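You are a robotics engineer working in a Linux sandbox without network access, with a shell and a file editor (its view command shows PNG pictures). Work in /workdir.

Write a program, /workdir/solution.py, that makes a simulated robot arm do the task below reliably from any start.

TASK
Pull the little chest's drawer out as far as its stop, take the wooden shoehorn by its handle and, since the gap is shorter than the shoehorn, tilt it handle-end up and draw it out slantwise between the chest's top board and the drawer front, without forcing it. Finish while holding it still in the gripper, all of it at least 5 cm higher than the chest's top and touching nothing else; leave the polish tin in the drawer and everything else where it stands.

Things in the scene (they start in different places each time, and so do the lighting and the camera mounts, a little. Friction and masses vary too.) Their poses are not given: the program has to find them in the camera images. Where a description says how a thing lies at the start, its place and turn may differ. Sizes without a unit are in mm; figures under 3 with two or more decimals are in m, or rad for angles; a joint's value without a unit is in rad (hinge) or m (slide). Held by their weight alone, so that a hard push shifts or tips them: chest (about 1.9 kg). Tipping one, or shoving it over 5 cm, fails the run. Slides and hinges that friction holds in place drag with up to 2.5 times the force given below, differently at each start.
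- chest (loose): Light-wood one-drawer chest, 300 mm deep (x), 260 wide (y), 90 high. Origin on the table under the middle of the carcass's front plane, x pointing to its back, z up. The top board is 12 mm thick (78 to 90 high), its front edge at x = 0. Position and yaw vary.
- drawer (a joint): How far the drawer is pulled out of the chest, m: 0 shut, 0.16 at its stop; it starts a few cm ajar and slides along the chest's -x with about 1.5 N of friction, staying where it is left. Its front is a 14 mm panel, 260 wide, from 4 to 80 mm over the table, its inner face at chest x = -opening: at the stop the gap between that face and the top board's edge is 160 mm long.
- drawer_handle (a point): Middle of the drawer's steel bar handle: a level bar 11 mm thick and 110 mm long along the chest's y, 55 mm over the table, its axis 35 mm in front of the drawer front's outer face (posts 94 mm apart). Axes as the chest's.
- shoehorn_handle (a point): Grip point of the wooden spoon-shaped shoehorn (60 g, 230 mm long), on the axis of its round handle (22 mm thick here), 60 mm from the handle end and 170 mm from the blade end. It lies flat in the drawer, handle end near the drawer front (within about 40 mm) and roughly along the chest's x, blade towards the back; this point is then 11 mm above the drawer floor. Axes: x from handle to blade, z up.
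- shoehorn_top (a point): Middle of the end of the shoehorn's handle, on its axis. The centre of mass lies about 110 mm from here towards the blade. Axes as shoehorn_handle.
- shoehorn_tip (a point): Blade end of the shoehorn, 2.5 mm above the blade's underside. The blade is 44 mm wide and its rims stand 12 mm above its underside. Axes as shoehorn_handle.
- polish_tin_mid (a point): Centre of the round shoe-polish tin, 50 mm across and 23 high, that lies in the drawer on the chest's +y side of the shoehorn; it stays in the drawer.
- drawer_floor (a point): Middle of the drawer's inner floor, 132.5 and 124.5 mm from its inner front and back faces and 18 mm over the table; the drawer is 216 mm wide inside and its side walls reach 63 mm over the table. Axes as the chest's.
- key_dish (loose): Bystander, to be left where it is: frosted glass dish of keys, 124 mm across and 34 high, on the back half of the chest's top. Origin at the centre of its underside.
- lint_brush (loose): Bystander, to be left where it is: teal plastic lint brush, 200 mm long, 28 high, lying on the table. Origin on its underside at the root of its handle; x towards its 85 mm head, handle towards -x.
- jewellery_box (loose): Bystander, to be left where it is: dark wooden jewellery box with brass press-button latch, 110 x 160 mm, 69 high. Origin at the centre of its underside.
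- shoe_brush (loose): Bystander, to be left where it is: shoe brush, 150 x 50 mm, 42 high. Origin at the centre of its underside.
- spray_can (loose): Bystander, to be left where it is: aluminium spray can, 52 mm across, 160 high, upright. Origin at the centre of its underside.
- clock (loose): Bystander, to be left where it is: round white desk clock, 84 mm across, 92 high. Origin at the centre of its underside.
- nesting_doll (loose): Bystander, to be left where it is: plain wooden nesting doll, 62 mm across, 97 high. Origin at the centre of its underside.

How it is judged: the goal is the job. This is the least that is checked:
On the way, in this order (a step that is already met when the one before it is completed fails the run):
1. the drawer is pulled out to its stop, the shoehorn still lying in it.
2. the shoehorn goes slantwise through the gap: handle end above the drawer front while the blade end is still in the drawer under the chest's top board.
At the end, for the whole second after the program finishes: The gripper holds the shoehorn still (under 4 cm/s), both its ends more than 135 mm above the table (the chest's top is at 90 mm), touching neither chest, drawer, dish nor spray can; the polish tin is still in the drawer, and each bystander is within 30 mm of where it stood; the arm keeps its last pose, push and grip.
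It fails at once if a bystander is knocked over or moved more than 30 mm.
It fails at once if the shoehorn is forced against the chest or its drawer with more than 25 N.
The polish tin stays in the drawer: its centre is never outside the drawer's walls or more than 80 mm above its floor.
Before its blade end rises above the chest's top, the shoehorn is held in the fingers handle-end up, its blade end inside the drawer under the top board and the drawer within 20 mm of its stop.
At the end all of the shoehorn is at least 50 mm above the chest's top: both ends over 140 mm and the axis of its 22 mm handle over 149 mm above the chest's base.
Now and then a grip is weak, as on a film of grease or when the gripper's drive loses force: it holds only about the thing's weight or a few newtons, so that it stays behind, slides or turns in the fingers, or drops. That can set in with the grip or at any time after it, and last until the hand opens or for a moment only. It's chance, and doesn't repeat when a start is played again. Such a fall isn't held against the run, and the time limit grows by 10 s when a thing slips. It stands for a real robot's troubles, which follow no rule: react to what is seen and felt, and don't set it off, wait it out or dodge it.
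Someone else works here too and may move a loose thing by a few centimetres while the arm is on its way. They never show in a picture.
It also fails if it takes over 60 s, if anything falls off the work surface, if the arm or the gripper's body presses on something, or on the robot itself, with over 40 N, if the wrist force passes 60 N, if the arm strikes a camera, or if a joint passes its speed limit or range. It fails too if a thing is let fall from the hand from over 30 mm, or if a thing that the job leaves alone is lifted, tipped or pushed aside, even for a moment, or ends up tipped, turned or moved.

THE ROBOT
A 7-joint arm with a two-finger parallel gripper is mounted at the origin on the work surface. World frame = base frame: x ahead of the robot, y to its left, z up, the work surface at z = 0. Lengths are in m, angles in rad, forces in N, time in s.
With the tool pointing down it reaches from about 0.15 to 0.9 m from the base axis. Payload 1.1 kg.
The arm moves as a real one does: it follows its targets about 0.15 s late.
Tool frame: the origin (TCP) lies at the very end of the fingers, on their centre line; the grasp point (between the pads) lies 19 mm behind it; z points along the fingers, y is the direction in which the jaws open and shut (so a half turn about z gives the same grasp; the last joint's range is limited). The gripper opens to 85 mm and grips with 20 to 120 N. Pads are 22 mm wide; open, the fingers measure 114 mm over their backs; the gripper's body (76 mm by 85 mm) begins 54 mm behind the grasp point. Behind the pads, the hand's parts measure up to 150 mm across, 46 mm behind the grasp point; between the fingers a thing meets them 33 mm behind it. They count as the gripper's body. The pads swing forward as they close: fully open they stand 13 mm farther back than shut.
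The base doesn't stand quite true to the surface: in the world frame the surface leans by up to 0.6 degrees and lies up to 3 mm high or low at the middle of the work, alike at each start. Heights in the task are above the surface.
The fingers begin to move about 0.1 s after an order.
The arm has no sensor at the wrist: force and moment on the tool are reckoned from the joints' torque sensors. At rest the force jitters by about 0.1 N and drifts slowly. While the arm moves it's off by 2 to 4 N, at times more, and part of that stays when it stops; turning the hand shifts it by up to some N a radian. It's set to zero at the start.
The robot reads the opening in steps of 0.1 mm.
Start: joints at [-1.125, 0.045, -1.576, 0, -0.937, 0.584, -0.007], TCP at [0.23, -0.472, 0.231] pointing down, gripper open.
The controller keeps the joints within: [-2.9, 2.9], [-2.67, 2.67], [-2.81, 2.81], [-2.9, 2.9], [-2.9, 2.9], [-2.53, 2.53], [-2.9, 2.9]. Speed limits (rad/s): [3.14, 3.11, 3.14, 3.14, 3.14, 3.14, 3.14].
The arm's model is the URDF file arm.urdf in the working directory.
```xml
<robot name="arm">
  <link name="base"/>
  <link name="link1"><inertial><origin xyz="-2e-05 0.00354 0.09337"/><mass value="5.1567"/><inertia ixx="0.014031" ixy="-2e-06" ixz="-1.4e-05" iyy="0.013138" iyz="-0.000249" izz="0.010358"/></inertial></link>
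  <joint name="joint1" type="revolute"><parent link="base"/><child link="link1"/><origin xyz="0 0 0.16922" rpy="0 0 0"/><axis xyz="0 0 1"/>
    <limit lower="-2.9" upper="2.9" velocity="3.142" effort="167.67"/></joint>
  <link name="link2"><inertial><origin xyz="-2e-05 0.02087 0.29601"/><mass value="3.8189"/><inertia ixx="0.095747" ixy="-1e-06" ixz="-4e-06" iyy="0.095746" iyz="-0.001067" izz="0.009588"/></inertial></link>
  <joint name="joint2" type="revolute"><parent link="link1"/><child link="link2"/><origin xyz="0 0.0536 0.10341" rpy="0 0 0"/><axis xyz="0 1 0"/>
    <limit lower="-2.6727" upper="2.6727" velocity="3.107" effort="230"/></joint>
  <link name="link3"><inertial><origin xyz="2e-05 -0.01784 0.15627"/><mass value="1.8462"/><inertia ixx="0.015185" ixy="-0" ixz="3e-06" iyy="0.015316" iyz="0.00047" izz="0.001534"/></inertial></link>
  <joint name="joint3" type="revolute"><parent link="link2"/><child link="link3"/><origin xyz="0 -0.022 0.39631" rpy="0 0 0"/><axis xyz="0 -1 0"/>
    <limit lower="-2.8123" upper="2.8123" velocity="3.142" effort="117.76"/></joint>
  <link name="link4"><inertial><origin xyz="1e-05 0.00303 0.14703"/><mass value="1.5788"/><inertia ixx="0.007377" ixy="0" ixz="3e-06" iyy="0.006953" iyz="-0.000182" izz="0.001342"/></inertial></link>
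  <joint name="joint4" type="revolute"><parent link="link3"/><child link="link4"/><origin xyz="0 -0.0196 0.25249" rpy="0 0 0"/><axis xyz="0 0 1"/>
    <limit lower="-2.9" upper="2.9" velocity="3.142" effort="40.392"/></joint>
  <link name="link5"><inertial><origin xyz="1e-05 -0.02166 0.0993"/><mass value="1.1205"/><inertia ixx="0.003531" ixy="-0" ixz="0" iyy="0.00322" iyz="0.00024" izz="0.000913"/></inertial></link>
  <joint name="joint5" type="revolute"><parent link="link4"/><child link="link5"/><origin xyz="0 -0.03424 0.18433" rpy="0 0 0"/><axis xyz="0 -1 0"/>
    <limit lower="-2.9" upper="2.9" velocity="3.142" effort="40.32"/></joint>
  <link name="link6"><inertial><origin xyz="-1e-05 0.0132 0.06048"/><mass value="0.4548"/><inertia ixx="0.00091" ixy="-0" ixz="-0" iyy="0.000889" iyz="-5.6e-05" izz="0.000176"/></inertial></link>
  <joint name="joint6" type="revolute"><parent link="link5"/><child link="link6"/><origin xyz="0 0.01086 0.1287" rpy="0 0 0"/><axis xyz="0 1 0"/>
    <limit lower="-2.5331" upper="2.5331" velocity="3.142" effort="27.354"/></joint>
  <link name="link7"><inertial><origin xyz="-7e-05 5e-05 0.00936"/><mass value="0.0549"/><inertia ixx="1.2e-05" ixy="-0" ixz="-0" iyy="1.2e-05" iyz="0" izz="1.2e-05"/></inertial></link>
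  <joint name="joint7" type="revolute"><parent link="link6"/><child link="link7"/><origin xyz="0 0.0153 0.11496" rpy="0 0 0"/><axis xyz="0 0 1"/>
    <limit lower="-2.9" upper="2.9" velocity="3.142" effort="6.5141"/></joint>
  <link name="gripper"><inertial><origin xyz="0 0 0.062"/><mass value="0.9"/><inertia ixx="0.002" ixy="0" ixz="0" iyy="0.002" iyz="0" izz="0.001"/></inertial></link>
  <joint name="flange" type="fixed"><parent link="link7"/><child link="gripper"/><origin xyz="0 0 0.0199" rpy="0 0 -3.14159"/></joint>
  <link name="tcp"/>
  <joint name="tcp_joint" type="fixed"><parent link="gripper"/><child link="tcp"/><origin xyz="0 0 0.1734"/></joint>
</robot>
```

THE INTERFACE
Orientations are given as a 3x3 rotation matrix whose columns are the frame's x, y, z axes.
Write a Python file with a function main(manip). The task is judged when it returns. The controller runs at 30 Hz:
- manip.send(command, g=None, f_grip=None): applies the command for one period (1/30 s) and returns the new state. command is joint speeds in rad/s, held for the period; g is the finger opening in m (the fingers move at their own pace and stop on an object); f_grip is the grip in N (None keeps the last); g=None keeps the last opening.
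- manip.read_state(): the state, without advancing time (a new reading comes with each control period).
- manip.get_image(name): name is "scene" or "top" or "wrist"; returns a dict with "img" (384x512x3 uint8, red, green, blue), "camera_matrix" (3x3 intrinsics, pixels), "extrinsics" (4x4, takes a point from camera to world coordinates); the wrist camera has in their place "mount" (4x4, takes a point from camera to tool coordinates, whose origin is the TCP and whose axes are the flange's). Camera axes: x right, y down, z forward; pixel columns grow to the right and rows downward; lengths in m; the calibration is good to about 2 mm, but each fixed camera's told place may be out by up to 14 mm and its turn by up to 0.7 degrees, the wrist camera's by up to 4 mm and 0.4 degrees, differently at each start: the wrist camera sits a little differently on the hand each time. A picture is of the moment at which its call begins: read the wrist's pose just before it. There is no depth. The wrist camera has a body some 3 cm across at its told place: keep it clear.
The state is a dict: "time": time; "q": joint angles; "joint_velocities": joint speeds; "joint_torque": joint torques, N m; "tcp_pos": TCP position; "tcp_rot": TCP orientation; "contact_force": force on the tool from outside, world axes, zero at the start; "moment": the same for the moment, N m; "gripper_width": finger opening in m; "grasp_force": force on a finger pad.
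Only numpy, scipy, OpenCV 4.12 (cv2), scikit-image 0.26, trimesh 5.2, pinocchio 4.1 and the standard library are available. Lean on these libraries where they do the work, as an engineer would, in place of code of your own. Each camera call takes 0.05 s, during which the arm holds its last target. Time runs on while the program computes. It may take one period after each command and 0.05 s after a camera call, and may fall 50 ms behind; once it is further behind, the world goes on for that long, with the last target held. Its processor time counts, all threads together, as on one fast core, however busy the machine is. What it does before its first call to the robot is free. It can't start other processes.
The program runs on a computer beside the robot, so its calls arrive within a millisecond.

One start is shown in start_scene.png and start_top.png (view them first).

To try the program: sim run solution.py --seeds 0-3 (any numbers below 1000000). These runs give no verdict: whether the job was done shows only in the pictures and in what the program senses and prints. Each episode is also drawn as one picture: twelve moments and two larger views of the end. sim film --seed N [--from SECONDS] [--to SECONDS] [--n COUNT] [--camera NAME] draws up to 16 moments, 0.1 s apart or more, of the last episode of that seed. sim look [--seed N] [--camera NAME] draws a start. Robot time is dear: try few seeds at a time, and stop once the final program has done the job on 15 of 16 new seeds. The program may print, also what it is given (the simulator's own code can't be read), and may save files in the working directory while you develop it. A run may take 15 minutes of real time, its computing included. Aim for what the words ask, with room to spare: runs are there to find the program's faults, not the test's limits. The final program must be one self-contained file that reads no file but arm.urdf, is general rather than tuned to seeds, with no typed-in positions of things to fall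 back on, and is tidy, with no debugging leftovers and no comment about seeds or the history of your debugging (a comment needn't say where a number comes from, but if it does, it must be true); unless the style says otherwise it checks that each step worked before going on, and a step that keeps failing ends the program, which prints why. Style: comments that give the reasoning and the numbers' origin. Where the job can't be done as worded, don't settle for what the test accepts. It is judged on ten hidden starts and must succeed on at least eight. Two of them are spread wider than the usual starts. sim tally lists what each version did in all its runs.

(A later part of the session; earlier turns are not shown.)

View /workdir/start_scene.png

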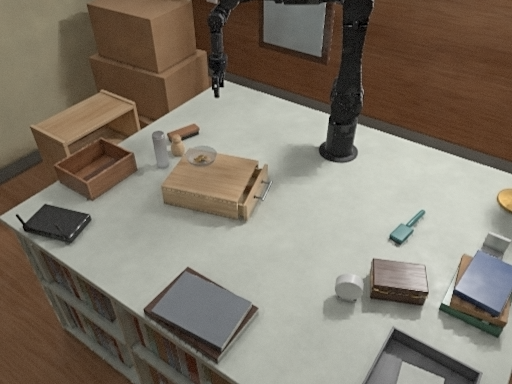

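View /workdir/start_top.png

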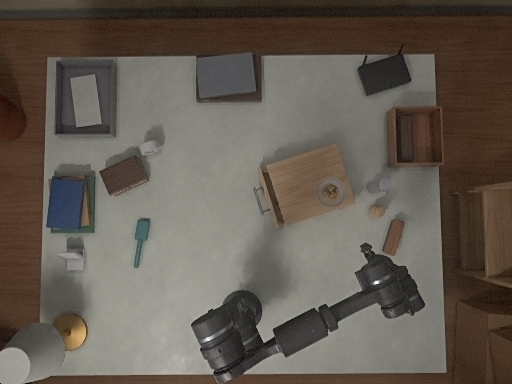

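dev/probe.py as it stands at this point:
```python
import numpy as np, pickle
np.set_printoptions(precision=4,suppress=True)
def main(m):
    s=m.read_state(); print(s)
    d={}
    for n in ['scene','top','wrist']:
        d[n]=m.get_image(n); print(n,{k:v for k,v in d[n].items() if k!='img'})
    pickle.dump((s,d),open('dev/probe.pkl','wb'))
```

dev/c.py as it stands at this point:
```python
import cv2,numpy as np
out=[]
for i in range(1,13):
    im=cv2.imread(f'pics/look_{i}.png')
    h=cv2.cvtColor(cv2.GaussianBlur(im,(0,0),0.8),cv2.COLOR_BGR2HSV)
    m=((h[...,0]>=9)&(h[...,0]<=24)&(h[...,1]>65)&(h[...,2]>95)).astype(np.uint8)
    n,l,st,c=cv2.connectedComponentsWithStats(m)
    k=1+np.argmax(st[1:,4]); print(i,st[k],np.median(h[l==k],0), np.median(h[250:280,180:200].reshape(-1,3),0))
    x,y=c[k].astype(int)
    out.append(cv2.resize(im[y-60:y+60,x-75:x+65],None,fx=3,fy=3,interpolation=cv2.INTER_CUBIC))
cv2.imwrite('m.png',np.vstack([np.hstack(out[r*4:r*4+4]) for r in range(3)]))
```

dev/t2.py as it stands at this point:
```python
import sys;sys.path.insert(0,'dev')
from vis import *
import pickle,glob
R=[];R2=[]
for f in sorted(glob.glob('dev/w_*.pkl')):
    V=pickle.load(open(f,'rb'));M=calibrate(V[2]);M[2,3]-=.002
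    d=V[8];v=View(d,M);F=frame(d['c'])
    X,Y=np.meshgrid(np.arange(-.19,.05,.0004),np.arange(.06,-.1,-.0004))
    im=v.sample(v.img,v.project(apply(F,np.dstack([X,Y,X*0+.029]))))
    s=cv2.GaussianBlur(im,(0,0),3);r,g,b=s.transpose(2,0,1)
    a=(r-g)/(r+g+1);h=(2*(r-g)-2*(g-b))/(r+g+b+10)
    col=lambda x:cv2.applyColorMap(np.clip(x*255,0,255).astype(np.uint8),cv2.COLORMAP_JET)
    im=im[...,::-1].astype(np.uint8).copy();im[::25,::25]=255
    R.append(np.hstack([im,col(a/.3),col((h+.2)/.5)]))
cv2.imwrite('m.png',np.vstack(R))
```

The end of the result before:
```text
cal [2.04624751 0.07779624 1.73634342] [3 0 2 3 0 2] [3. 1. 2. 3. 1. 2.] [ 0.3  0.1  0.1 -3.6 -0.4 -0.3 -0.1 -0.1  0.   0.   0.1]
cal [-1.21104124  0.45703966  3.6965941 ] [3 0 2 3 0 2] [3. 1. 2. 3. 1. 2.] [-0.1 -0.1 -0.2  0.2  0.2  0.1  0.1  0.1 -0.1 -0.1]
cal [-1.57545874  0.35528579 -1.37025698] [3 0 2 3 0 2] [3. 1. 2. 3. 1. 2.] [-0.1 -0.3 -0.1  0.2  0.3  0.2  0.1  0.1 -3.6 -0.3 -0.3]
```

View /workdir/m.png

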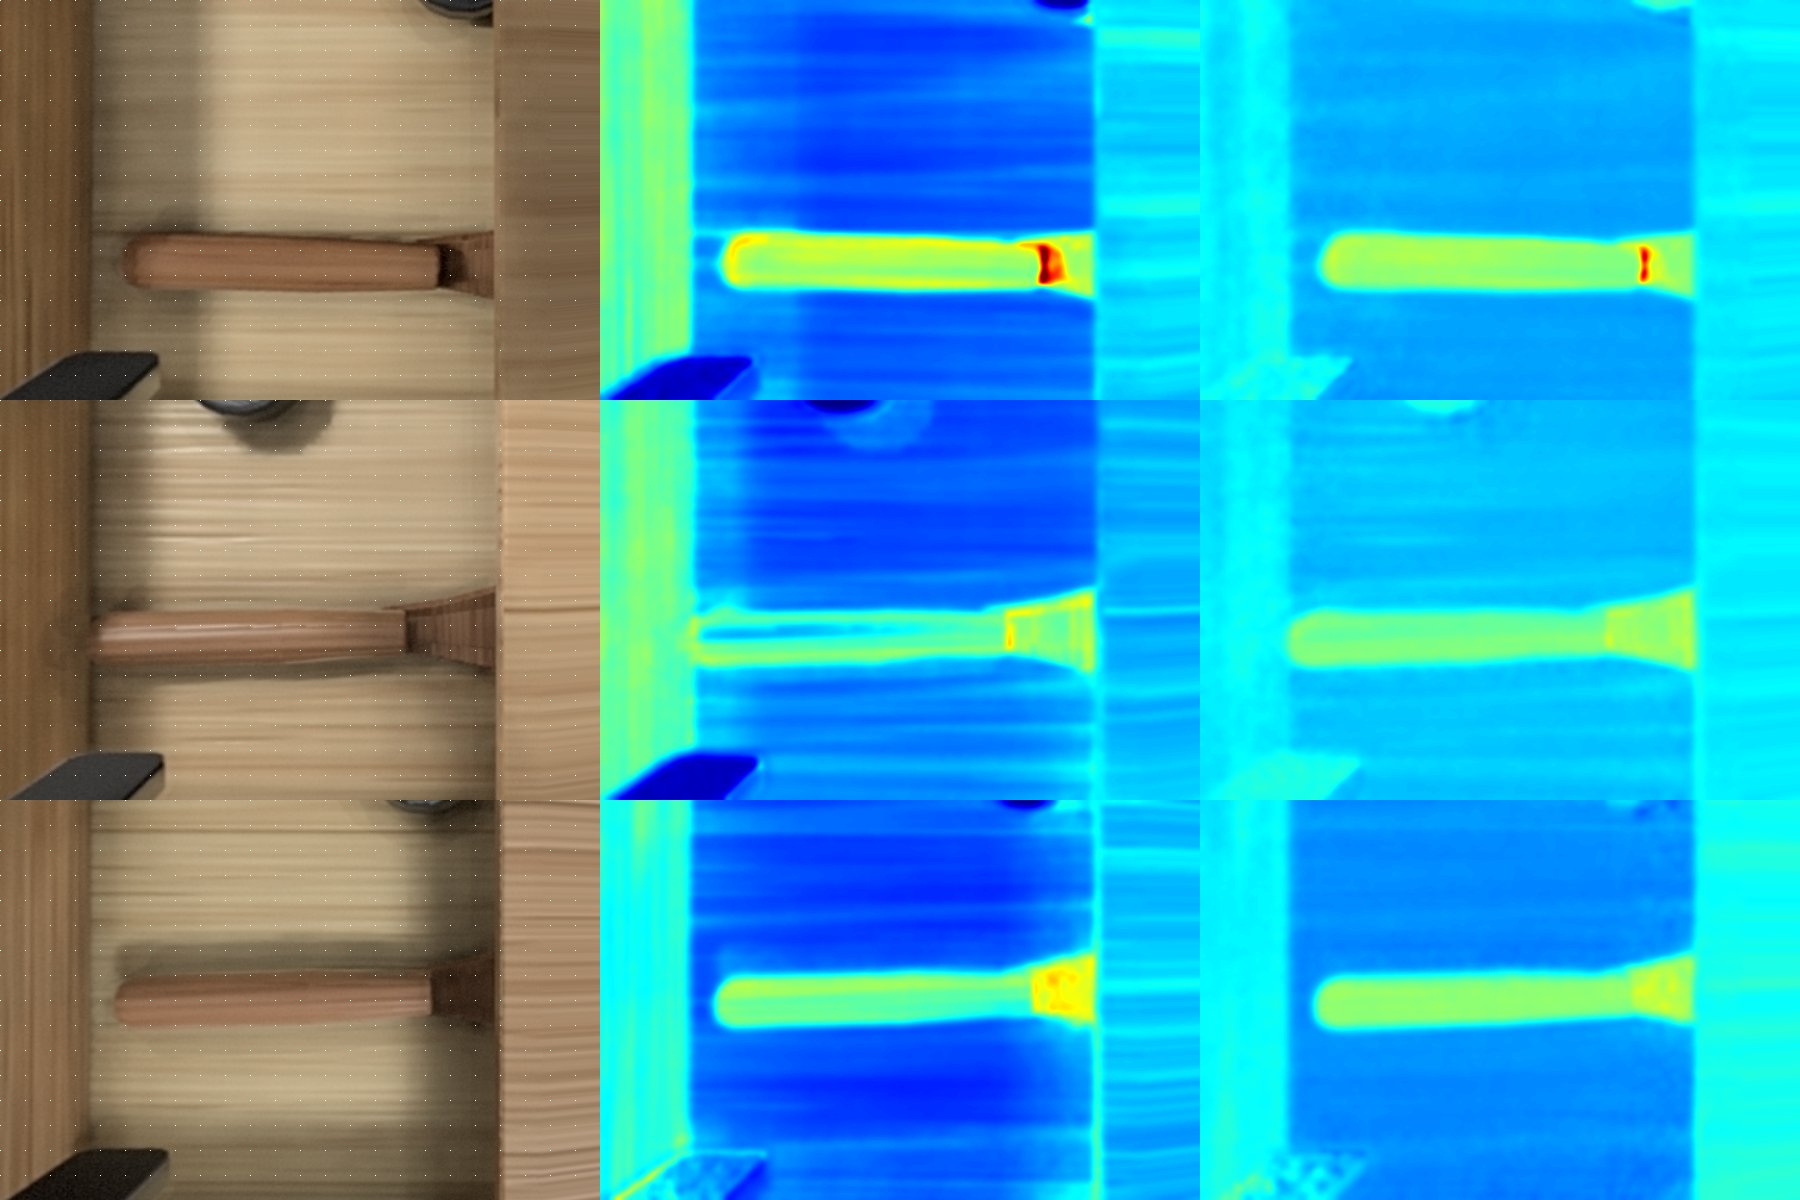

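```bash
cd /workdir; cat > solution.py <<'E'
"""Open the chest's drawer and draw the shoehorn out of it slantwise.

The top camera finds the chest roughly; everything finer comes from the wrist camera,
whose mount is first corrected from the fingers it sees.  The drawer is hooked by its
bar and drawn to the stop.  The shoehorn is gripped from above, pivoted about its blade
end and drawn out, and at every stage the camera checks that it still sits in the hand
as it did.  If not, it is put down, found again and gripped anew.

Units are m, rad, N and s.  Sizes are those of the task's description unless a comment
says otherwise.  A chest is (x, y, z, yaw, opening) in the world.  A shoehorn is
(x, y, z, yaw, pitch) of its handle end in some frame, pitch > 0 being handle-end up.
"""
import cv2
import numpy as np
import pinocchio as pin
from scipy.optimize import least_squares

cv2.setNumThreads(1)  # all threads count towards the processor time

DT = 1 / 30
JOINT_RANGE = np.array([2.9, 2.67, 2.81, 2.9, 2.9, 2.53, 2.9]) - 0.03
JOINT_SPEED = 1.8     # well under the limit of 3.1
BUMP = 12.0           # thrice the force reading's error in motion, half the 25 N allowed
OPEN = 0.085

DEPTH, HALF_WIDTH, TOP, BOARD_UNDERSIDE = 0.3, 0.13, 0.09, 0.078
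STOP, PANEL, PANEL_TOP, FLOOR, INNER_HALF_WIDTH = 0.16, 0.014, 0.08, 0.018, 0.108
BAR_OUT, BAR_Z, BAR = PANEL + 0.035, 0.055, 0.011  # BAR_OUT: from the panel's inner face

LENGTH, RADIUS = 0.23, 0.011
LYING_Z = FLOOR + RADIUS
# Half-width along the shoehorn from its handle end, measured in wrist pictures.
OUTLINE = np.array([[0.01, 0.065, 0.112, 0.16, 0.19, 0.215],
                    [0.011, 0.011, 0.0095, 0.0175, 0.022, 0.018]])
GRIP_AT = 0.065       # by the described grip point, where the handle is still 22 mm thick
GRIP_DEPTH = 0.008    # finger ends past the handle's axis: 3 mm short of what it lies on
GRIP_FORCE = 60.0


class Failure(Exception):
    """A step did not work; the message says how."""


class Blocked(Failure):
    """The hand met something on its way."""


# ---------------------------------------------------------------- frames

def place(xyz, yaw=0.0, pitch=0.0):
    T = np.eye(4)
    T[:3, :3] = pin.rpy.rpyToMatrix(0.0, float(pitch), float(yaw))
    T[:3, 3] = xyz
    return T


DOWN = np.diag([1.0, -1.0, -1.0, 1.0])  # tool pointing down, camera on the +x side


def apply(T, points):
    return np.asarray(points) @ T[:3, :3].T + T[:3, 3]


def chest_frame(chest):
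    return place(chest[:3], chest[3])


def horn_frame(horn):
    return place(horn[:3], horn[3], horn[4])


def horn_axis(horn):
    yaw, pitch = horn[..., 3], horn[..., 4]
    return np.stack([np.cos(yaw) * np.cos(pitch), np.sin(yaw) * np.cos(pitch), -np.sin(pitch)], -1)


def horn_point(horn, along):
    return horn[:3] + along * horn_axis(horn)


# ---------------------------------------------------------------- pictures

class View:
    """One picture, the colour channels used below, and the camera's pose."""

    def __init__(self, shot, pose, finger_gap=None):
        self.K, self.pose, self.finger_gap = shot["camera_matrix"], pose, finger_gap
        r, g, b = cv2.split(cv2.GaussianBlur(shot["img"].astype(np.float32), (0, 0), 0.8))
        self.red = r
        self.warmth = r - b                      # linear, so blur does not shift its edges
        self.woodness = self.warmth / (r + 5)    # in pictures: table about 0.1, wood 0.37
        # The shoehorn is redder than the yellowish chest, in shadow and highlight alike.
        self.ruddiness = (r - 2 * g + b) / (r + g + b + 20)

    def project(self, points):
        p = (np.asarray(points) - self.pose[:3, 3]) @ (self.pose[:3, :3] @ self.K.T)
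        return p[..., :2] / np.maximum(p[..., 2:], 1e-3)

    @staticmethod
    def sample(channel, uv):
        grid = uv.reshape(len(uv), -1, 2).astype(np.float32)
        values = cv2.remap(channel, grid, None, cv2.INTER_LINEAR, borderMode=cv2.BORDER_REPLICATE)
        return values.reshape(uv.shape[:-1])

    def shows(self, uv):
        """Which pixels are in the picture and clear of the hand (bounds read off pictures)."""
        u, v = uv[..., 0], uv[..., 1]
        inside = (u > 2) & (u < 509) & (v > 2) & (v < 381)
        if self.finger_gap is None:
            return inside
        between = (v < 325) & (u > 190) & (u < 360) & (self.finger_gap > 0.08)
        return inside & ((v < 220) | between)


def find_edge(view, start, end, inward, channel, threshold, radius, piece):
    """Look for a rise of `channel` towards `inward` across a segment, piece by piece.

    Returns the number of pieces in view and, for each find, its place along the segment,
    its pixel and the edge's normal.  Averaging along a piece removes noise and wood grain.
    """
    n = int(np.clip(np.linalg.norm(view.project(end) - view.project(start)) / piece, 1, 14))
    along = (np.arange(n)[:, None] + np.linspace(0.1, 0.9, 9)) / n
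    points = start + along[..., None] * (end - start)
    uv = view.project(points)
    normal = (uv[:, -1] - uv[:, 0])[:, ::-1] * [-1, 1]
    normal /= np.linalg.norm(normal, axis=1, keepdims=True)
    normal *= np.sign(np.sum(normal * (view.project(points[:, 4] + 1e-3 * inward) - uv[:, 4]), 1))[:, None]
    offsets = np.arange(-radius - 1, radius + 1.1, 0.5)
    profile = view.sample(channel, uv[:, :, None] + offsets[:, None] * normal[:, None, None]).mean(1)
    slope = profile[:, 2:] - profile[:, :-2]
    peak = np.argmax(slope[:, 1:-1] * np.exp(-0.35 * (offsets[2:-2] / radius) ** 2), 1) + 1
    visible = np.flatnonzero(view.shows(uv).all(1))
    finds = []
    for i in visible:
        a, b, c = slope[i, peak[i] - 1:peak[i] + 2]
        if b > threshold:
            shift = offsets[peak[i] + 1] + 0.5 * np.clip(0.5 * (a - c) / min(a - 2 * b + c, -1e-6), -1, 1)
            finds.append((along[i, 4], uv[i, 4] + shift * normal[i], normal[i]))
    return len(visible), finds


def fit_edges(view, model, cues, guess, spread, radii, piece=24):
    """Fit parameters so that model(parameters) = (starts, ends, inwards) lies on the edges.

    `cues` holds each edge's (channel, threshold), `radii` the shrinking search widths in
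    pixels.  Returns the parameters and, per edge, the pieces that agree and those in view.
    """
    x = np.array(guess, float)
    for radius in radii:
        results = [find_edge(view, *edge, *cue, radius, piece) for *edge, cue in zip(*model(x), cues)]
        in_view = np.array([n for n, _ in results])
        finds = [(i, *find) for i, (_, found) in enumerate(results) for find in found]
        if len(finds) < len(x):
            return x, np.zeros(len(cues), int), in_view
        index, along, pixel, normal = map(np.array, zip(*finds))

        def misfit(p):
            start, end, _ = model(p)
            return np.sum((view.project(start[index] + along[:, None] * (end - start)[index]) - pixel) * normal, 1)

        # The weak pull to the guess settles whatever this view cannot tell.
        x = least_squares(lambda p: np.r_[misfit(p), 0.3 * (p - guess) / spread], x, x_scale=spread,
                          loss="soft_l1" if radius > 6 else "cauchy", f_scale=0.7, max_nfev=15).x
    return x, np.bincount(index[np.abs(misfit(x)) < 1.3], minlength=len(cues)), in_view


def mount_from_fingers(shot, finger_gap):
    """The wrist camera's mount, shifted so that the open pads appear where they are; or None.

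    The told mount may be 4 mm out, which is most of the room beside the drawer's bar.
    """
    view = View(shot, shot["mount"])
    tip, back = -0.013, -0.0095  # an open pad's end, and its far edge as measured in pictures
    edges = []
    for side in (-1, 1):
        y = side * finger_gap / 2
        edges += [([0.007, y, tip], [-0.006, y, tip], [0, side, 0]),
                  ([back, y, tip - 0.004], [back, y, tip - 0.015], [0, side, 0])]
    start, end, inward = map(np.array, zip(*edges))
    cues = [(-np.log(view.red + 10), 0.04)] * len(edges)
    shift, agree, in_view = fit_edges(view, lambda p: (start - p, end - p, inward), cues,
                                      np.zeros(3), np.full(3, 0.004), (18, 6, 3), piece=8)
    if np.any(2 * agree < in_view) or np.abs(shift).max() > 0.007:
        return None
    return place(shift) @ shot["mount"]


# ---------------------------------------------------------------- finding the chest

def plan_view(view, channel, frame, xs, ys, z):
    """`channel` resampled on a level grid of `frame` (rows are y), and where it is valid."""
    x, y = np.meshgrid(xs, ys)
    uv = view.project(apply(frame, np.dstack([x, y, np.full_like(x, z)])))
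    return view.sample(channel, uv), view.shows(uv)


def match_chest(view, centre, reach, yaws, opening, cell):
    """The chest, within `reach` of `centre`, that best fits as a wooden patch on a grey table."""
    xs, ys = np.arange(-opening - 0.05, DEPTH + 0.035, cell), np.arange(-0.16, 0.161, cell)
    x, y = np.meshgrid(xs, ys)
    outside = np.maximum(np.maximum(-opening - PANEL - x, x - DEPTH), np.abs(y) - HALF_WIDTH)
    # The 3 cm either side of the outline count most: the dish hides some of the middle.
    template = np.select([outside > 0.03, outside > 0, outside > -0.03], [0, -1, 1], 0.2)
    template[(x > -opening) & (x < 0) & (outside < 0)] = 0
    template = (template / np.abs(template).sum()).astype(np.float32)
    n = int(reach / cell)
    wide_xs, wide_ys = (a[0] + cell * np.arange(-n, len(a) + n) for a in (xs, ys))
    matches = []
    for yaw in yaws:
        frame = place([*centre, 0], yaw)
        woodness, valid = plan_view(view, view.woodness, frame, wide_xs, wide_ys, TOP - 0.005)
        wood = np.clip((woodness - 0.23) / 0.06, -1, 1) * valid
        _, score, _, (i, j) = cv2.minMaxLoc(cv2.matchTemplate(wood, template, cv2.TM_CCORR))
        matches.append((score, np.r_[apply(frame, [(i - n) * cell, (j - n) * cell, 0]), yaw, opening]))
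    return max(matches, key=lambda match: match[0])


def front_evidence(view, chest):
    """Contrast of the crosswise lines (gap and bar) that only the chest's front end has."""
    frame = chest_frame(chest)

    def contrast(xs, y):
        red, _ = plan_view(view, view.red, frame, xs, np.linspace(y - 0.02, y + 0.02, 9), PANEL_TOP)
        return np.abs(np.diff(np.log(red.mean(0) + 10))).sum()

    face = -chest[4] - PANEL
    gap = np.arange(face + 0.01, face + 0.08, 0.004)
    bar = np.arange(face - 0.055, face - 0.012, 0.004)
    # The dish can lie on one side only, and a shadow's edge would run on past the bar.
    return min(contrast(gap, -0.08), contrast(gap, 0.08)) + contrast(bar, 0) - contrast(bar, 0.1)


def rough_chests(view):
    """The chest from the top camera, both ways round, the likelier first."""
    ajar = 0.03
    # The search covers the arm's reach in front of its base.
    score, chest = match_chest(view, (0.5, 0.0), 0.45, np.radians(np.arange(-180, 180, 5)), ajar, 0.008)
    if score < 0.5:
        raise Failure("the top camera shows no chest")
    turned = np.r_[apply(chest_frame(chest), [DEPTH - ajar - PANEL, 0, 0]), chest[3] + np.pi, ajar]
    return sorted([chest, turned], key=lambda c: -front_evidence(view, c))


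def fit_chest(view, guess, radii, height_spread=0.003):
    """The chest fitted to its edges in a wrist view near `guess`, or None if they aren't there."""
    eye = apply(np.linalg.inv(chest_frame(guess)), view.pose[:3, 3])
    on_table, on_drawer = (view.warmth, 3.0), (view.red, 2.0)
    # Only edges that hide what is behind them are used: creases in wood show too faintly.
    z = TOP if eye[0] > 0 else BOARD_UNDERSIDE
    edges = [([0, -0.1, z], [0, 0.1, z], [1, 0, 0], on_drawer, 0)]
    if eye[0] > -guess[4] - PANEL:
        edges.append(([-PANEL, -0.125, PANEL_TOP], [-PANEL, 0.125, PANEL_TOP], [1, 0, 0], on_table, 1))
    else:
        edges.append(([0, -0.1, PANEL_TOP], [0, 0.1, PANEL_TOP], [-1, 0, 0], on_drawer, 1))
    for side in (-1, 1):
        y = side * HALF_WIDTH
        edges += [([0.005, y, TOP], [0.25, y, TOP], [0, -side, 0], on_table, 0),
                  ([-0.012, y, PANEL_TOP], [-0.002, y, PANEL_TOP], [0, -side, 0], on_table, 1)]
    start, end, inward, cues, slides = zip(*edges)

    def model(chest):
        frame, shift = chest_frame(chest), np.outer(slides, [-chest[4], 0, 0])
        return apply(frame, start + shift), apply(frame, end + shift), np.array(inward) @ frame[:3, :3].T

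    spread = np.array([0.02, 0.02, height_spread, 0.1, 0.02])
    chest, agree, in_view = fit_edges(view, model, cues, guess, spread, radii)
    found = agree[0] >= 2 and agree[1] >= 3 and agree[2:].sum() >= 0.6 * in_view[2:].sum()
    return chest if found else None


# ---------------------------------------------------------------- finding the shoehorn

STATIONS = np.arange(0.012, 0.22, 0.01)
HALF_WIDTHS = np.interp(STATIONS, *OUTLINE)


def outline_score(view, frame, horns, margin):
    """For each trial shoehorn, how much of its outline is redder `margin` inside than outside.

    One station with full contrast on both sides scores 1; hidden ones score 0.
    """
    end, axis = apply(frame, horns[:, :3]), horn_axis(horns) @ frame[:3, :3].T
    side = np.cross(axis, end - view.pose[:3, 3])
    side /= np.linalg.norm(side, axis=1, keepdims=True)

    def contrast(along, across, step_along, step_across):
        values = []
        for sign in (-1, 1):
            uv = view.project(end[:, None] + (along + sign * step_along)[:, None] * axis[:, None]
                              + (across + sign * step_across)[:, None] * side[:, None])
            values.append(view.sample(view.ruddiness, uv))
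        return np.tanh((values[0] - values[1]) / 0.04) * view.shows(uv)

    left, right = (contrast(STATIONS, s * HALF_WIDTHS, 0, s * margin) for s in (-1, 1))
    ends = contrast(np.array([0, LENGTH]), np.zeros(2), np.array([-margin, margin]), 0)
    # The weaker side counts most, so that a lone edge does not pass for a handle.
    return (0.5 * np.minimum(left, right) + 0.25 * (left + right)).sum(1) + ends @ [3.0, 1.0]


def climb(score, trials, steps, margins, keep=24):
    """Random hill climbing from the best trials, with shrinking steps and outline margins."""
    rng = np.random.default_rng(0)
    best = trials[np.argsort(-score(trials, margins[0]))[:keep]]
    for margin, shrink in zip(np.geomspace(*margins, 14), np.geomspace(1, 0.12, 14)):
        brood = best[:, None] + shrink * steps * rng.standard_normal((len(best), 600 // len(best), len(steps)))
        brood[:, 0] = best
        scores = score(brood.reshape(-1, len(steps)), margin).reshape(len(best), -1)
        order = np.argsort(-scores.max(1))[:max(2, int(0.8 * len(best)))]
        best = brood[order, scores.argmax(1)[order]]
    return best[0], scores.max()


def through_wood(horns, opening):
    """For each trial shoehorn (chest frame), how many of its stations lie inside something."""
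    x, y, z = np.moveaxis(horns[:, None, :3] + STATIONS[:, None] * horn_axis(horns)[:, None], -1, 0)
    y = np.abs(y)
    chest = (x > -opening - PANEL) & (x < DEPTH) & (y < HALF_WIDTH) & (z < np.where(x > 0, TOP, PANEL_TOP))
    hollow = (x > -opening) & (z > FLOOR) & np.where(x > 0, (y < INNER_HALF_WIDTH) & (z < BOARD_UNDERSIDE), True)
    return ((chest & ~hollow) | (z < 0)).sum(1)


def middle_first(trials):
    """Shoehorns from trials that are placed by the grip point, about which they search best."""
    return np.c_[trials[:, :3] - GRIP_AT * horn_axis(trials), trials[:, 3:]]


def find_shoehorn(views, chest, lying, near=None):
    """The shoehorn in the chest's frame, or None.

    If `lying` it is taken to lie flat in the drawer and one view is enough; otherwise its
    height comes from two.  With `near`, it is only looked for close to that pose.
    """
    frame, rng = chest_frame(chest), np.random.default_rng(0)
    steps = np.array([0.006, 0.004, 0, 0.05, 0] if lying else [0.005, 0.004, 0.005, 0.05, 0.06])
    if near is None:
        # Trials are threaded through pixels that are redder than their surroundings.
        view, n = views[0], 3000 if lying else 12000
        fine, broad = (cv2.GaussianBlur(view.ruddiness, (0, 0), s) for s in (2, 14))
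        uv = np.argwhere((fine - broad > 0.01) & (view.woodness > 0.2) & (view.red > 30))[:, ::-1]
        uv = uv[view.shows(uv)]
        if len(uv) < 50:
            return None
        camera = np.linalg.inv(frame) @ view.pose
        rays = np.c_[uv[rng.integers(len(uv), size=n)], np.ones(n)] @ (camera[:3, :3] @ np.linalg.inv(view.K)).T
        low, high = ([LYING_Z, -0.6, 0], [LYING_Z, 0.6, 0]) if lying else ([0.01, -np.pi, -0.5], [0.11, np.pi, 0.7])
        z, yaw, pitch = rng.uniform(low, high, (n, 3)).T
        trials = np.c_[camera[:3, 3] + rays * ((z - camera[2, 3]) / rays[:, 2])[:, None], yaw, pitch]
    else:
        trials = np.r_[horn_point(near, GRIP_AT), near[3:]] + 0.5 * steps * rng.standard_normal((200, 5))

    def score(trials, margin):
        horns = middle_first(trials)
        seen = np.mean([outline_score(view, frame, horns, margin) for view in views], 0)
        return seen - 2 * through_wood(horns, chest[4])

    best, quality = climb(score, trials, steps, (0.006, 0.002))
    print("horn", middle_first(best[None])[0], quality)
    return middle_first(best[None])[0] if quality > 6 else None


def shoehorn_in_hand(view, tool):
    """The held shoehorn in the frame tool @ DOWN, or None if none is seen.

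    The pads fix it sideways; it can slide along or down between them, and pivot.
    """
    def horns(trials):
        along, depth, pitch, y, yaw = trials.T
        held = np.c_[0 * y, y, np.clip(depth, 0, 0.025), yaw, pitch]
        held[:, :3] -= along[:, None] * horn_axis(held)
        return held

    grid = np.meshgrid(np.arange(0.015, 0.11, 0.01), [GRIP_DEPTH], np.arange(-0.2, 1.3, 0.07), [0], [0])
    best, quality = climb(lambda trials, margin: outline_score(view, tool @ DOWN, horns(trials), margin),
                          np.reshape(grid, (5, -1)).T, np.array([0.005, 0.002, 0.04, 0.0005, 0.008]),
                          (0.003, 0.001), keep=8)
    print("hand", best, quality)
    return horns(best[None])[0] if quality > 3 else None


# ---------------------------------------------------------------- the robot

class Robot:
    """Straight-line tool moves with a force guard, the gripper and the cameras."""

    def __init__(self, manip):
        self.model = pin.buildModelFromUrdf("arm.urdf")
        self.data = self.model.createData()
        self.tcp = self.model.getFrameId("tcp")
        self.manip = manip
        self.state = manip.read_state()
        self.q = np.array(self.state["q"])  # the controller's target, which the arm trails
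        self.mount = None

    def forward(self, q):
        pin.framesForwardKinematics(self.model, self.data, q)
        return self.data.oMf[self.tcp].homogeneous.copy()

    def inverse(self, goal, q):
        """Joints for a pose close to that of q, by damped least squares."""
        for _ in range(3):
            now = self.forward(q)
            error = np.r_[goal[:3, 3] - now[:3, 3], pin.log3(goal[:3, :3] @ now[:3, :3].T)]
            J = pin.computeFrameJacobian(self.model, self.data, q, self.tcp, pin.LOCAL_WORLD_ALIGNED)
            q = q + J.T @ np.linalg.solve(J @ J.T + 1e-5 * np.eye(6), error)
        if np.any(np.abs(q) > JOINT_RANGE) or np.linalg.norm(error) > 0.002:
            raise Failure("a pose is out of the arm's reach")
        return q

    def tool(self):
        T = place(self.state["tcp_pos"])
        T[:3, :3] = self.state["tcp_rot"]
        return T

    def step(self, q, **grip):
        speed = (q - self.q) / DT
        speed /= max(1.0, np.abs(speed).max() / (1.3 * JOINT_SPEED))
        self.q = self.q + speed * DT
        self.state = self.manip.send(speed, **grip)

    def wait(self, seconds):
        for _ in range(round(seconds / DT)):
            self.step(self.q)

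    def set_fingers(self, gap, force=None, wait=True):
        """Order an opening and, if `wait`, hold still until the fingers have stopped."""
        self.step(self.q, g=gap, f_grip=force)
        if wait:
            self.wait(0.2)
            for _ in range(12):
                before = self.state["gripper_width"]
                self.wait(0.1)
                if abs(self.state["gripper_width"] - before) < 0.0003:
                    break

    def move(self, goal, speed=0.35, turn=1.6, settle=0.0, guard=False, until=None):
        """Go straight to `goal` on a minimum-jerk profile with the given peak speeds.

        With `guard`, a bump raises Blocked; until() can end the move early.
        """
        start = self.forward(self.q)
        shift, spin = goal[:3, 3] - start[:3, 3], pin.log3(goal[:3, :3] @ start[:3, :3].T)
        path = [self.q]
        shares = np.linspace(0, 1, 25)
        for share in shares[1:]:
            T = place(start[:3, 3] + share * shift)
            T[:3, :3] = pin.exp3(share * spin) @ start[:3, :3]
            path.append(self.inverse(T, path[-1]))
        path = np.array(path)
        joint_travel = np.abs(np.diff(path, axis=0)).max() / shares[1]
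        # A minimum-jerk move peaks at 1.875 times its mean speed.
        duration = 1.875 * max(np.linalg.norm(shift) / speed, np.linalg.norm(spin) / turn,
                               joint_travel / JOINT_SPEED, 0.25)
        trail, calm = [self.state["q"]], np.array(self.state["contact_force"])
        for t in np.arange(DT, duration + settle + DT, DT):
            u = min(t / duration, 1.0)
            share = u ** 3 * (10 - 15 * u + 6 * u * u)
            self.step(np.array([np.interp(share, shares, joint) for joint in path.T]))
            trail.append(self.state["q"])
            force = self.state["contact_force"] - calm
            calm += 0.03 * force  # follows the reading's slow drift as the hand turns
            if guard and np.linalg.norm(force) > BUMP:
                # The target leads the arm: take it back to just before the touch.
                for _ in range(8):
                    self.step(np.array(trail[max(0, len(trail) - 4)]))
                raise Blocked("the hand bumped into something")
            if until is not None and until():
                return

    def rise(self, height):
        goal = self.forward(self.q)
        if goal[2, 3] < height:
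            goal[2, 3] = height
            self.move(goal, speed=0.25)

    def look_from_top(self):
        shot = self.manip.get_image("top")
        return View(shot, shot["extrinsics"])

    def look(self):
        self.state = self.manip.read_state()
        shot, gap = self.manip.get_image("wrist"), self.state["gripper_width"]
        if self.mount is None and gap > 0.084:
            self.mount = mount_from_fingers(shot, gap)
        return View(shot, self.tool() @ (shot["mount"] if self.mount is None else self.mount), gap)


# ---------------------------------------------------------------- the drawer

def over(chest, x, y, z, yaw=0.0):
    """The tool pointing down at a point of the chest's frame."""
    return chest_frame(chest) @ place([x, y, z], yaw) @ DOWN


ACROSS = np.pi / 2  # jaws opening along the drawer's travel, as the bar needs


def survey(robot, chest, yaw):
    """Measure the chest from above its front edge; it may be some centimetres off `chest`."""
    robot.set_fingers(OPEN, wait=False)
    for _ in range(2):
        # From here the board's edge, the drawer front and both sides are all in view.
        robot.move(over(chest, 0.02, -0.005, 0.33, yaw) if yaw else over(chest, -0.04, 0, 0.27), settle=0.3)
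        view = robot.look()
        _, rough = match_chest(view, chest[:2], 0.09, chest[3] + np.radians(np.arange(-20, 21, 2.5)),
                               chest[4], 0.004)
        # The match places the drawer front; how far behind it the board begins is less sure.
        for opening in np.unique(np.clip(chest[4] + np.array([0, -0.02, 0.02]), 0, STOP))[np.argsort(0)]:
            pass
        fitted = fit_chest(view, rough, (18, 6, 3))
        print("survey", rough, fitted)
        if fitted is not None and np.linalg.norm(fitted[:2] - chest[:2]) < 0.045:
            return fitted
        chest = rough if fitted is None else fitted
    return fitted


def locate_chest(robot, yaw):
    for rough in rough_chests(robot.look_from_top()):
        chest = survey(robot, rough, yaw)
        if chest is not None:
            return chest
    raise Failure("the wrist camera could not make out the chest")


def still_there(robot, chest):
    """Look whether the drawer front is where `chest` has it: someone may have moved things."""
    fitted = fit_chest(robot.look(), chest, (12, 4), height_spread=0.0003)
    print("check", fitted)
    if fitted is None:
        return False
    front, seen = (apply(chest_frame(c), [-c[4], 0, 0]) for c in (chest, fitted))
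    off = (seen - front) @ chest_frame(chest)[:3, :3]
    return abs(off[0]) < 0.003 and abs(off[1]) < 0.006 and abs(fitted[3] - chest[3]) < 0.03


def pull_drawer(robot, chest):
    """Hook the bar and draw the drawer to its stop.  Returns the chest as it should now be."""
    bar = -chest[4] - BAR_OUT
    level = BAR_Z - 0.012  # the bar is well on the pads, the knuckles stay over the drawer front
    # A finger is 14.5 mm thick and the slot behind the bar 29.5: this leaves 7 mm each side.
    straddle = 0.026
    robot.set_fingers(straddle, 20.0, wait=False)
    # The first stop is off to one side, from where the chest's side edge shows too.
    for y, z in ((0.035, 0.145), (0, 0.098)):
        robot.move(over(chest, bar, y, z, ACROSS), speed=0.3, settle=0.2)
        if not still_there(robot, chest):
            raise Failure("the chest keeps moving")
    robot.move(over(chest, bar, 0, level, ACROSS), speed=0.1, settle=0.15, guard=True)
    # The jaws only cage the bar: clamped, every small error of the arm would shift the chest.
    play = 0.001
    robot.set_fingers(BAR + 2 * play)
    stop = -STOP - BAR_OUT - play
    try:
        robot.move(over(chest, min(stop + 0.009, bar), 0, level, ACROSS), speed=0.15, guard=True)
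        # The chest slides at only a few newtons more than the drawer, too little for the
        # wrist's force reading; the pad's reading is steady to 0.1 N and jumps at the stop.
        drag = []
        for x in np.arange(min(stop + 0.009, bar), stop - 0.008, -0.012 * DT):
            robot.step(robot.inverse(over(chest, x, 0, level, ACROSS), robot.q))
            drag.append(robot.state["grasp_force"])
            if len(drag) > 10 and drag[-1] > max(np.median(drag) + 0.4, 0.6):
                break
        reached = apply(np.linalg.inv(chest_frame(chest)), robot.state["tcp_pos"])[0]
        print("stop", reached, np.round(drag, 1))
        # Take back the target's lead over the arm, so that the chest is not dragged along.
        back = robot.inverse(over(chest, reached + 0.0005, 0, level, ACROSS), robot.q)
        robot.step(back)
    finally:
        robot.set_fingers(straddle)
    return np.r_[chest[:4], STOP]


def open_drawer(robot):
    """Returns the chest, seen with its drawer at the stop."""
    chest = locate_chest(robot, ACROSS)
    problem = None
    for _ in range(4):
        try:
            chest = pull_drawer(robot, chest)
            problem = None
        except Failure as failure:
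            problem = failure
        robot.rise(chest[2] + 0.13)
        chest = survey(robot, chest, ACROSS if problem else 0.0)
        if chest is None:
            chest = locate_chest(robot, ACROSS)
        if chest[4] > STOP - 0.004:
            return chest
        print("drawer not yet open:", problem or "it stayed short of its stop")
    raise Failure(f"the drawer could not be pulled to its stop ({problem or 'it stays short'})")


# ---------------------------------------------------------------- the shoehorn

NOMINAL_HOLD = np.array([-GRIP_AT, 0, GRIP_DEPTH, 0, 0])


def holding(chest, horn, hold=NOMINAL_HOLD):
    """The tool's pose when the shoehorn, held as `hold`, is at `horn`."""
    return chest_frame(chest) @ horn_frame(horn) @ np.linalg.inv(horn_frame(hold)) @ DOWN


def slanted(horn, pitch, tip_z, tip_x=None, end_x=None):
    """`horn` moved in its own upright plane to a pitch, tip height and tip's or end's x."""
    moved = np.r_[horn[:4], pitch]
    moved[2] = tip_z + LENGTH * np.sin(pitch)
    dx = end_x - horn[0] if tip_x is None else tip_x - horn_point(moved, LENGTH)[0]
    moved[:2] += dx * np.array([1, np.tan(horn[3])])
    return moved


def way_out(chest, horn):
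    """The shoehorn's poses from where it lies to high over the chest."""
    tip, poses = horn_point(horn, LENGTH), []
    clear_x = -0.022  # the tip is out from under the board, with room to spare
    if tip[0] > clear_x and tip[2] < BOARD_UNDERSIDE and abs(tip[1]) < HALF_WIDTH and np.cos(horn[3]) > 0.5:
        if horn[2] < PANEL_TOP and horn[0] > -chest[4] - 0.005:
            # Pivot about the tip, just off the floor.  14 mm from the drawer front is the
            # middle of the 27 mm of slack; at 19 degrees the handle end is 19 mm over the
            # front and the blade 17 mm under the board.
            poses += [slanted(horn, np.radians(a), LYING_Z + 0.006, end_x=0.014 - chest[4]) for a in (9, 19)]
        # Draw it out over the front, steepening as the board allows.
        poses += [slanted(horn, np.radians(27), 0.042, tip_x=min(0.025, tip[0])),
                  slanted(horn, np.radians(30), 0.06, tip_x=clear_x)]
    last = poses[-1] if poses else horn
    lowest = min(last[2], horn_point(last, LENGTH)[2])
    # The axis ends 180 mm up, so the underside is 29 mm higher than the 140 mm asked for.
    return poses + [last + [0, 0, rise, 0, 0] for rise in (0.035, 0.18 - lowest) if 0 < rise <= 0.18 - lowest]


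def locate_shoehorn(robot, chest, untouched):
    """The shoehorn as seen from the survey pose, and whether it lies flat in the drawer."""
    views = [robot.look()]
    if untouched:
        horn = find_shoehorn(views, chest, lying=True)
        if horn is not None:
            return horn, True
    # A second view from across and along gives heights whichever way it points.
    robot.move(over(chest, -0.09, 0.08, 0.27), settle=0.3)
    views.append(robot.look())
    horn = find_shoehorn(views, chest, lying=False)
    if horn is None:
        raise Failure("the shoehorn is nowhere to be seen")
    if abs(horn[4]) < 0.09 and abs(horn_point(horn, GRIP_AT)[2] - LYING_Z) < 0.007:
        horn[2], horn[4] = LYING_Z, 0.0
        return horn, True
    return horn, False


def grip_shoehorn(robot, chest, horn, lying):
    """Grip the handle square to its axis.  Returns its pose and how it sits in the hand."""
    straddle = 0.04  # 9 mm either side of the handle, and narrow enough to miss the tin
    robot.set_fingers(straddle, wait=False)
    # A last look from just over the drawer's rim shows whether it has been moved.
    robot.move(holding(chest, horn) @ place([-0.02, 0, -0.085]), speed=0.3, settle=0.25, guard=True)
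    seen = find_shoehorn([robot.look()], chest, lying, near=horn)
    if seen is None or np.linalg.norm(horn_point(seen, GRIP_AT) - horn_point(horn, GRIP_AT)) > 0.012:
        raise Failure("the shoehorn is not where it was seen")
    if lying:
        horn = seen
    robot.move(holding(chest, horn) @ place([0, 0, -0.03]), speed=0.2, guard=True)
    robot.move(holding(chest, horn), speed=0.07, settle=0.2, guard=True)
    robot.set_fingers(0.0, GRIP_FORCE)
    hold = shoehorn_in_hand(robot.look(), robot.tool())
    if hold is None or abs(robot.state["gripper_width"] - 2 * RADIUS) > 0.005:
        raise Failure("the fingers missed the handle")
    return horn, hold


def put_down(robot, chest, passed, hold):
    """Lay a shoehorn that has shifted in the hand back, along the poses it has `passed`."""
    robot.set_fingers(0.0, 20.0, wait=False)  # lightly held, it yields where it touches first
    first = passed[0]
    if passed[-1][0] < -chest[4] and first[0] > -chest[4] and first[2] < PANEL_TOP:
        # Its handle is out over the drawer front: lean it on that, the tip just under the
        # board.  The narrow way down to the floor would not suit a crooked hold.
        pitch = np.arctan2(PANEL_TOP + RADIUS + 0.002 - LYING_Z, (chest[4] + 0.01) / np.cos(first[3]))
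        passed = [slanted(first, pitch, LYING_Z, tip_x=0.01)] + [p for p in passed if horn_point(p, LENGTH)[0] < 0]
    else:
        hold = NOMINAL_HOLD  # the tip is on or near the floor, which turns it back
    try:
        for horn in passed[::-1]:
            robot.move(holding(chest, horn, hold), speed=0.12, turn=0.9, guard=True)
    except Blocked:
        pass  # it has touched down early
    robot.wait(0.2)


def draw_out(robot, chest, horn, hold):
    """Take the gripped shoehorn out and up, checking the hold at every stage."""
    gap = robot.state["gripper_width"]

    def lost():
        return robot.state["gripper_width"] < gap - 0.008

    passed = [horn]
    poses = way_out(chest, horn)
    # The last pose is checked twice, with a pause, to see that the shoehorn stays still.
    for pose in poses + poses[-1:]:
        try:
            robot.move(holding(chest, pose), speed=0.15, turn=0.5, guard=True, until=lost)
        except Blocked:
            put_down(robot, chest, passed, hold)
            raise
        passed.append(pose)
        now = None if lost() else shoehorn_in_hand(robot.look(), robot.tool())
        print(robot.state["time"], robot.state["gripper_width"], robot.state["grasp_force"], robot.state["contact_force"])
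        if lost():
            raise Failure("the shoehorn slipped out of the fingers")
        shifted = now is None or np.linalg.norm(horn_point(now, LENGTH) - horn_point(hold, LENGTH)) > 0.02
        if shifted or robot.state["grasp_force"] < 0.3 * GRIP_FORCE:
            put_down(robot, chest, passed, hold if now is None else now)
            raise Failure("the shoehorn did not sit firmly in the fingers")


def take_shoehorn(robot, chest):
    untouched = True
    for _ in range(5):
        try:
            horn, lying = locate_shoehorn(robot, chest, untouched)
            horn, hold = grip_shoehorn(robot, chest, horn, lying)
            untouched = False
            draw_out(robot, chest, horn, hold)
            return
        except Failure as failure:
            problem = failure
            print("trying again:", failure)
        robot.set_fingers(0.04)
        robot.move(robot.forward(robot.q) @ place([0, 0, -0.04]), speed=0.15)
        robot.rise(chest[2] + 0.13)
        chest = survey(robot, chest, 0.0)
        if chest is None:
            raise Failure("the wrist camera lost sight of the chest")
    raise Failure(f"the shoehorn could not be taken out ({problem})")


def main(manip):
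    robot = Robot(manip)
    try:
        robot.look()  # over bare table, the first picture suits the mount's correction best
        take_shoehorn(robot, open_drawer(robot))
        print(f"done after {robot.state['time']:.1f} s: the shoehorn is held clear of the chest")
    except Failure as failure:
        print("stopped:", failure)
E
python3 - <<'E'
s=open('/workdir/solution.py').read()
a=s.index("        # The match places the drawer front; how far");b=s.index("        fitted = fit_chest(view, rough")
open('/workdir/solution.py','w').write(s[:a]+s[b:])
E
cat > dev/t3.py <<'E'
import sys;sys.path.insert(0,'.')
from solution import *
import pickle,glob,time
np.set_printoptions(precision=4,suppress=True,linewidth=150)
T=pickle.load(open('dev/probe.pkl','rb'))[1]['top']
for i in range(1,13):
    d=dict(T,img=cv2.imread(f'pics/look_{i}.png')[...,::-1]);v=View(d,d['extrinsics']);t=time.time()
    cs=rough_chests(v);print(i,cs[0],[round(front_evidence(v,c),2) for c in cs],round(time.time()-t,2))
for f in sorted(glob.glob('dev/w_*.pkl')):
    V=pickle.load(open(f,'rb'));M=mount_from_fingers(V[2],.0854);print((M-V[2]['mount'])[:3,3]*1000)
    vw=lambda d:View(d,d['tool']@M,d['state']['gripper_width'])
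    print(fit_chest(vw(V[3]),V[3]['c'],(18,6,3)))
    c=fit_chest(vw(V[6]),V[6]['c'],(18,6,3));print(c)
    for k in (6,7,8):
        t=time.time();find_shoehorn([vw(V[k])],c,True)
    print(time.time()-t);t=time.time();find_shoehorn([vw(V[6]),vw(V[7])],c,False);print(time.time()-t)
E
python3 dev/t3.py
```

```text
1 [ 0.474   0.0371  0.     -1.7453  0.03  ] [np.float32(1.7), np.float32(-0.12)] 0.07
2 [ 0.5928  0.1227  0.     -1.1345  0.03  ] [np.float32(2.66), np.float32(-0.05)] 0.07
3 [ 0.4764 -0.1339  0.     -1.7453  0.03  ] [np.float32(1.77), np.float32(0.03)] 0.07
4 [ 0.519  -0.0616  0.     -1.3963  0.03  ] [np.float32(2.16), np.float32(0.12)] 0.06
5 [0.5978 0.0477 0.     4.5379 0.03  ] [np.float32(1.11), np.float32(0.02)] 0.07
6 [ 0.476   0.136   0.     -1.5708  0.03  ] [np.float32(2.8), np.float32(0.02)] 0.06
7 [ 0.6394  0.1243  0.     -1.6581  0.03  ] [np.float32(0.71), np.float32(0.1)] 0.07
8 [ 0.4924  0.097   0.     -1.6581  0.03  ] [np.float32(1.77), np.float32(0.23)] 0.07
9 [ 0.5443  0.0202  0.     -1.309   0.03  ] [np.float32(1.21), np.float32(0.02)] 0.07
10 [ 0.5232  0.0062  0.     -1.309   0.03  ] [np.float32(1.29), np.float32(0.05)] 0.07
11 [ 0.5932 -0.0245  0.     -1.7453  0.03  ] [np.float32(1.48), np.float32(0.17)] 0.07
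12 [ 0.5737 -0.1348  0.     -1.7453  0.03  ] [np.float32(1.62), np.float32(0.16)] 0.07
[3.4602 0.0787 1.6966]
[ 0.4705 -0.1369 -0.0045 -1.7032  0.0313]
[ 0.4702 -0.1329 -0.005  -1.7072  0.1593]
horn [-0.142  -0.0433  0.029  -0.0302  0.    ] 9.981839262880385
horn [-0.141  -0.0436  0.029  -0.0222  0.    ] 11.830128371715546
horn [-0.1403 -0.0438  0.029  -0.0152  0.    ] 13.3247971534729
0.06351089477539062
horn [-0.1415 -0.0433  0.0288 -0.0258 -0.0182] 10.816490431549028
0.23816347122192383
[0.2624 0.4627 3.6969]
[ 0.5014 -0.0226 -0.0047 -1.4072  0.0216]
[ 0.5017 -0.019  -0.0059 -1.4084  0.1608]
horn [-0.1559 -0.0365  0.029   0.0308  0.    ] 8.249430812895298
horn [-0.1555 -0.0373  0.029   0.0363  0.    ] 9.448867917060852
horn [-0.1546 -0.0376  0.029   0.0371  0.    ] 10.194509834051132
0.06368732452392578
horn [-0.1443 -0.034   0.0508  0.0166  0.1301] 9.026937276124954
0.21422219276428223
[-0.145   0.3552 -1.3929]
[ 0.594   0.07   -0.0065 -1.7025  0.0325]
[ 0.595   0.0733 -0.0069 -1.7012  0.1606]
horn [-0.1446 -0.0222  0.029   0.0453  0.    ] 9.658108420670033
horn [-0.1441 -0.0222  0.029   0.0414  0.    ] 11.3165003657341
horn [-0.1442 -0.0218  0.029   0.039   0.    ] 12.293658316135406
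0.06120920181274414
horn [-0.1464 -0.0228  0.0242  0.045   0.0264] 10.645709957927465
0.2127692699432373
```

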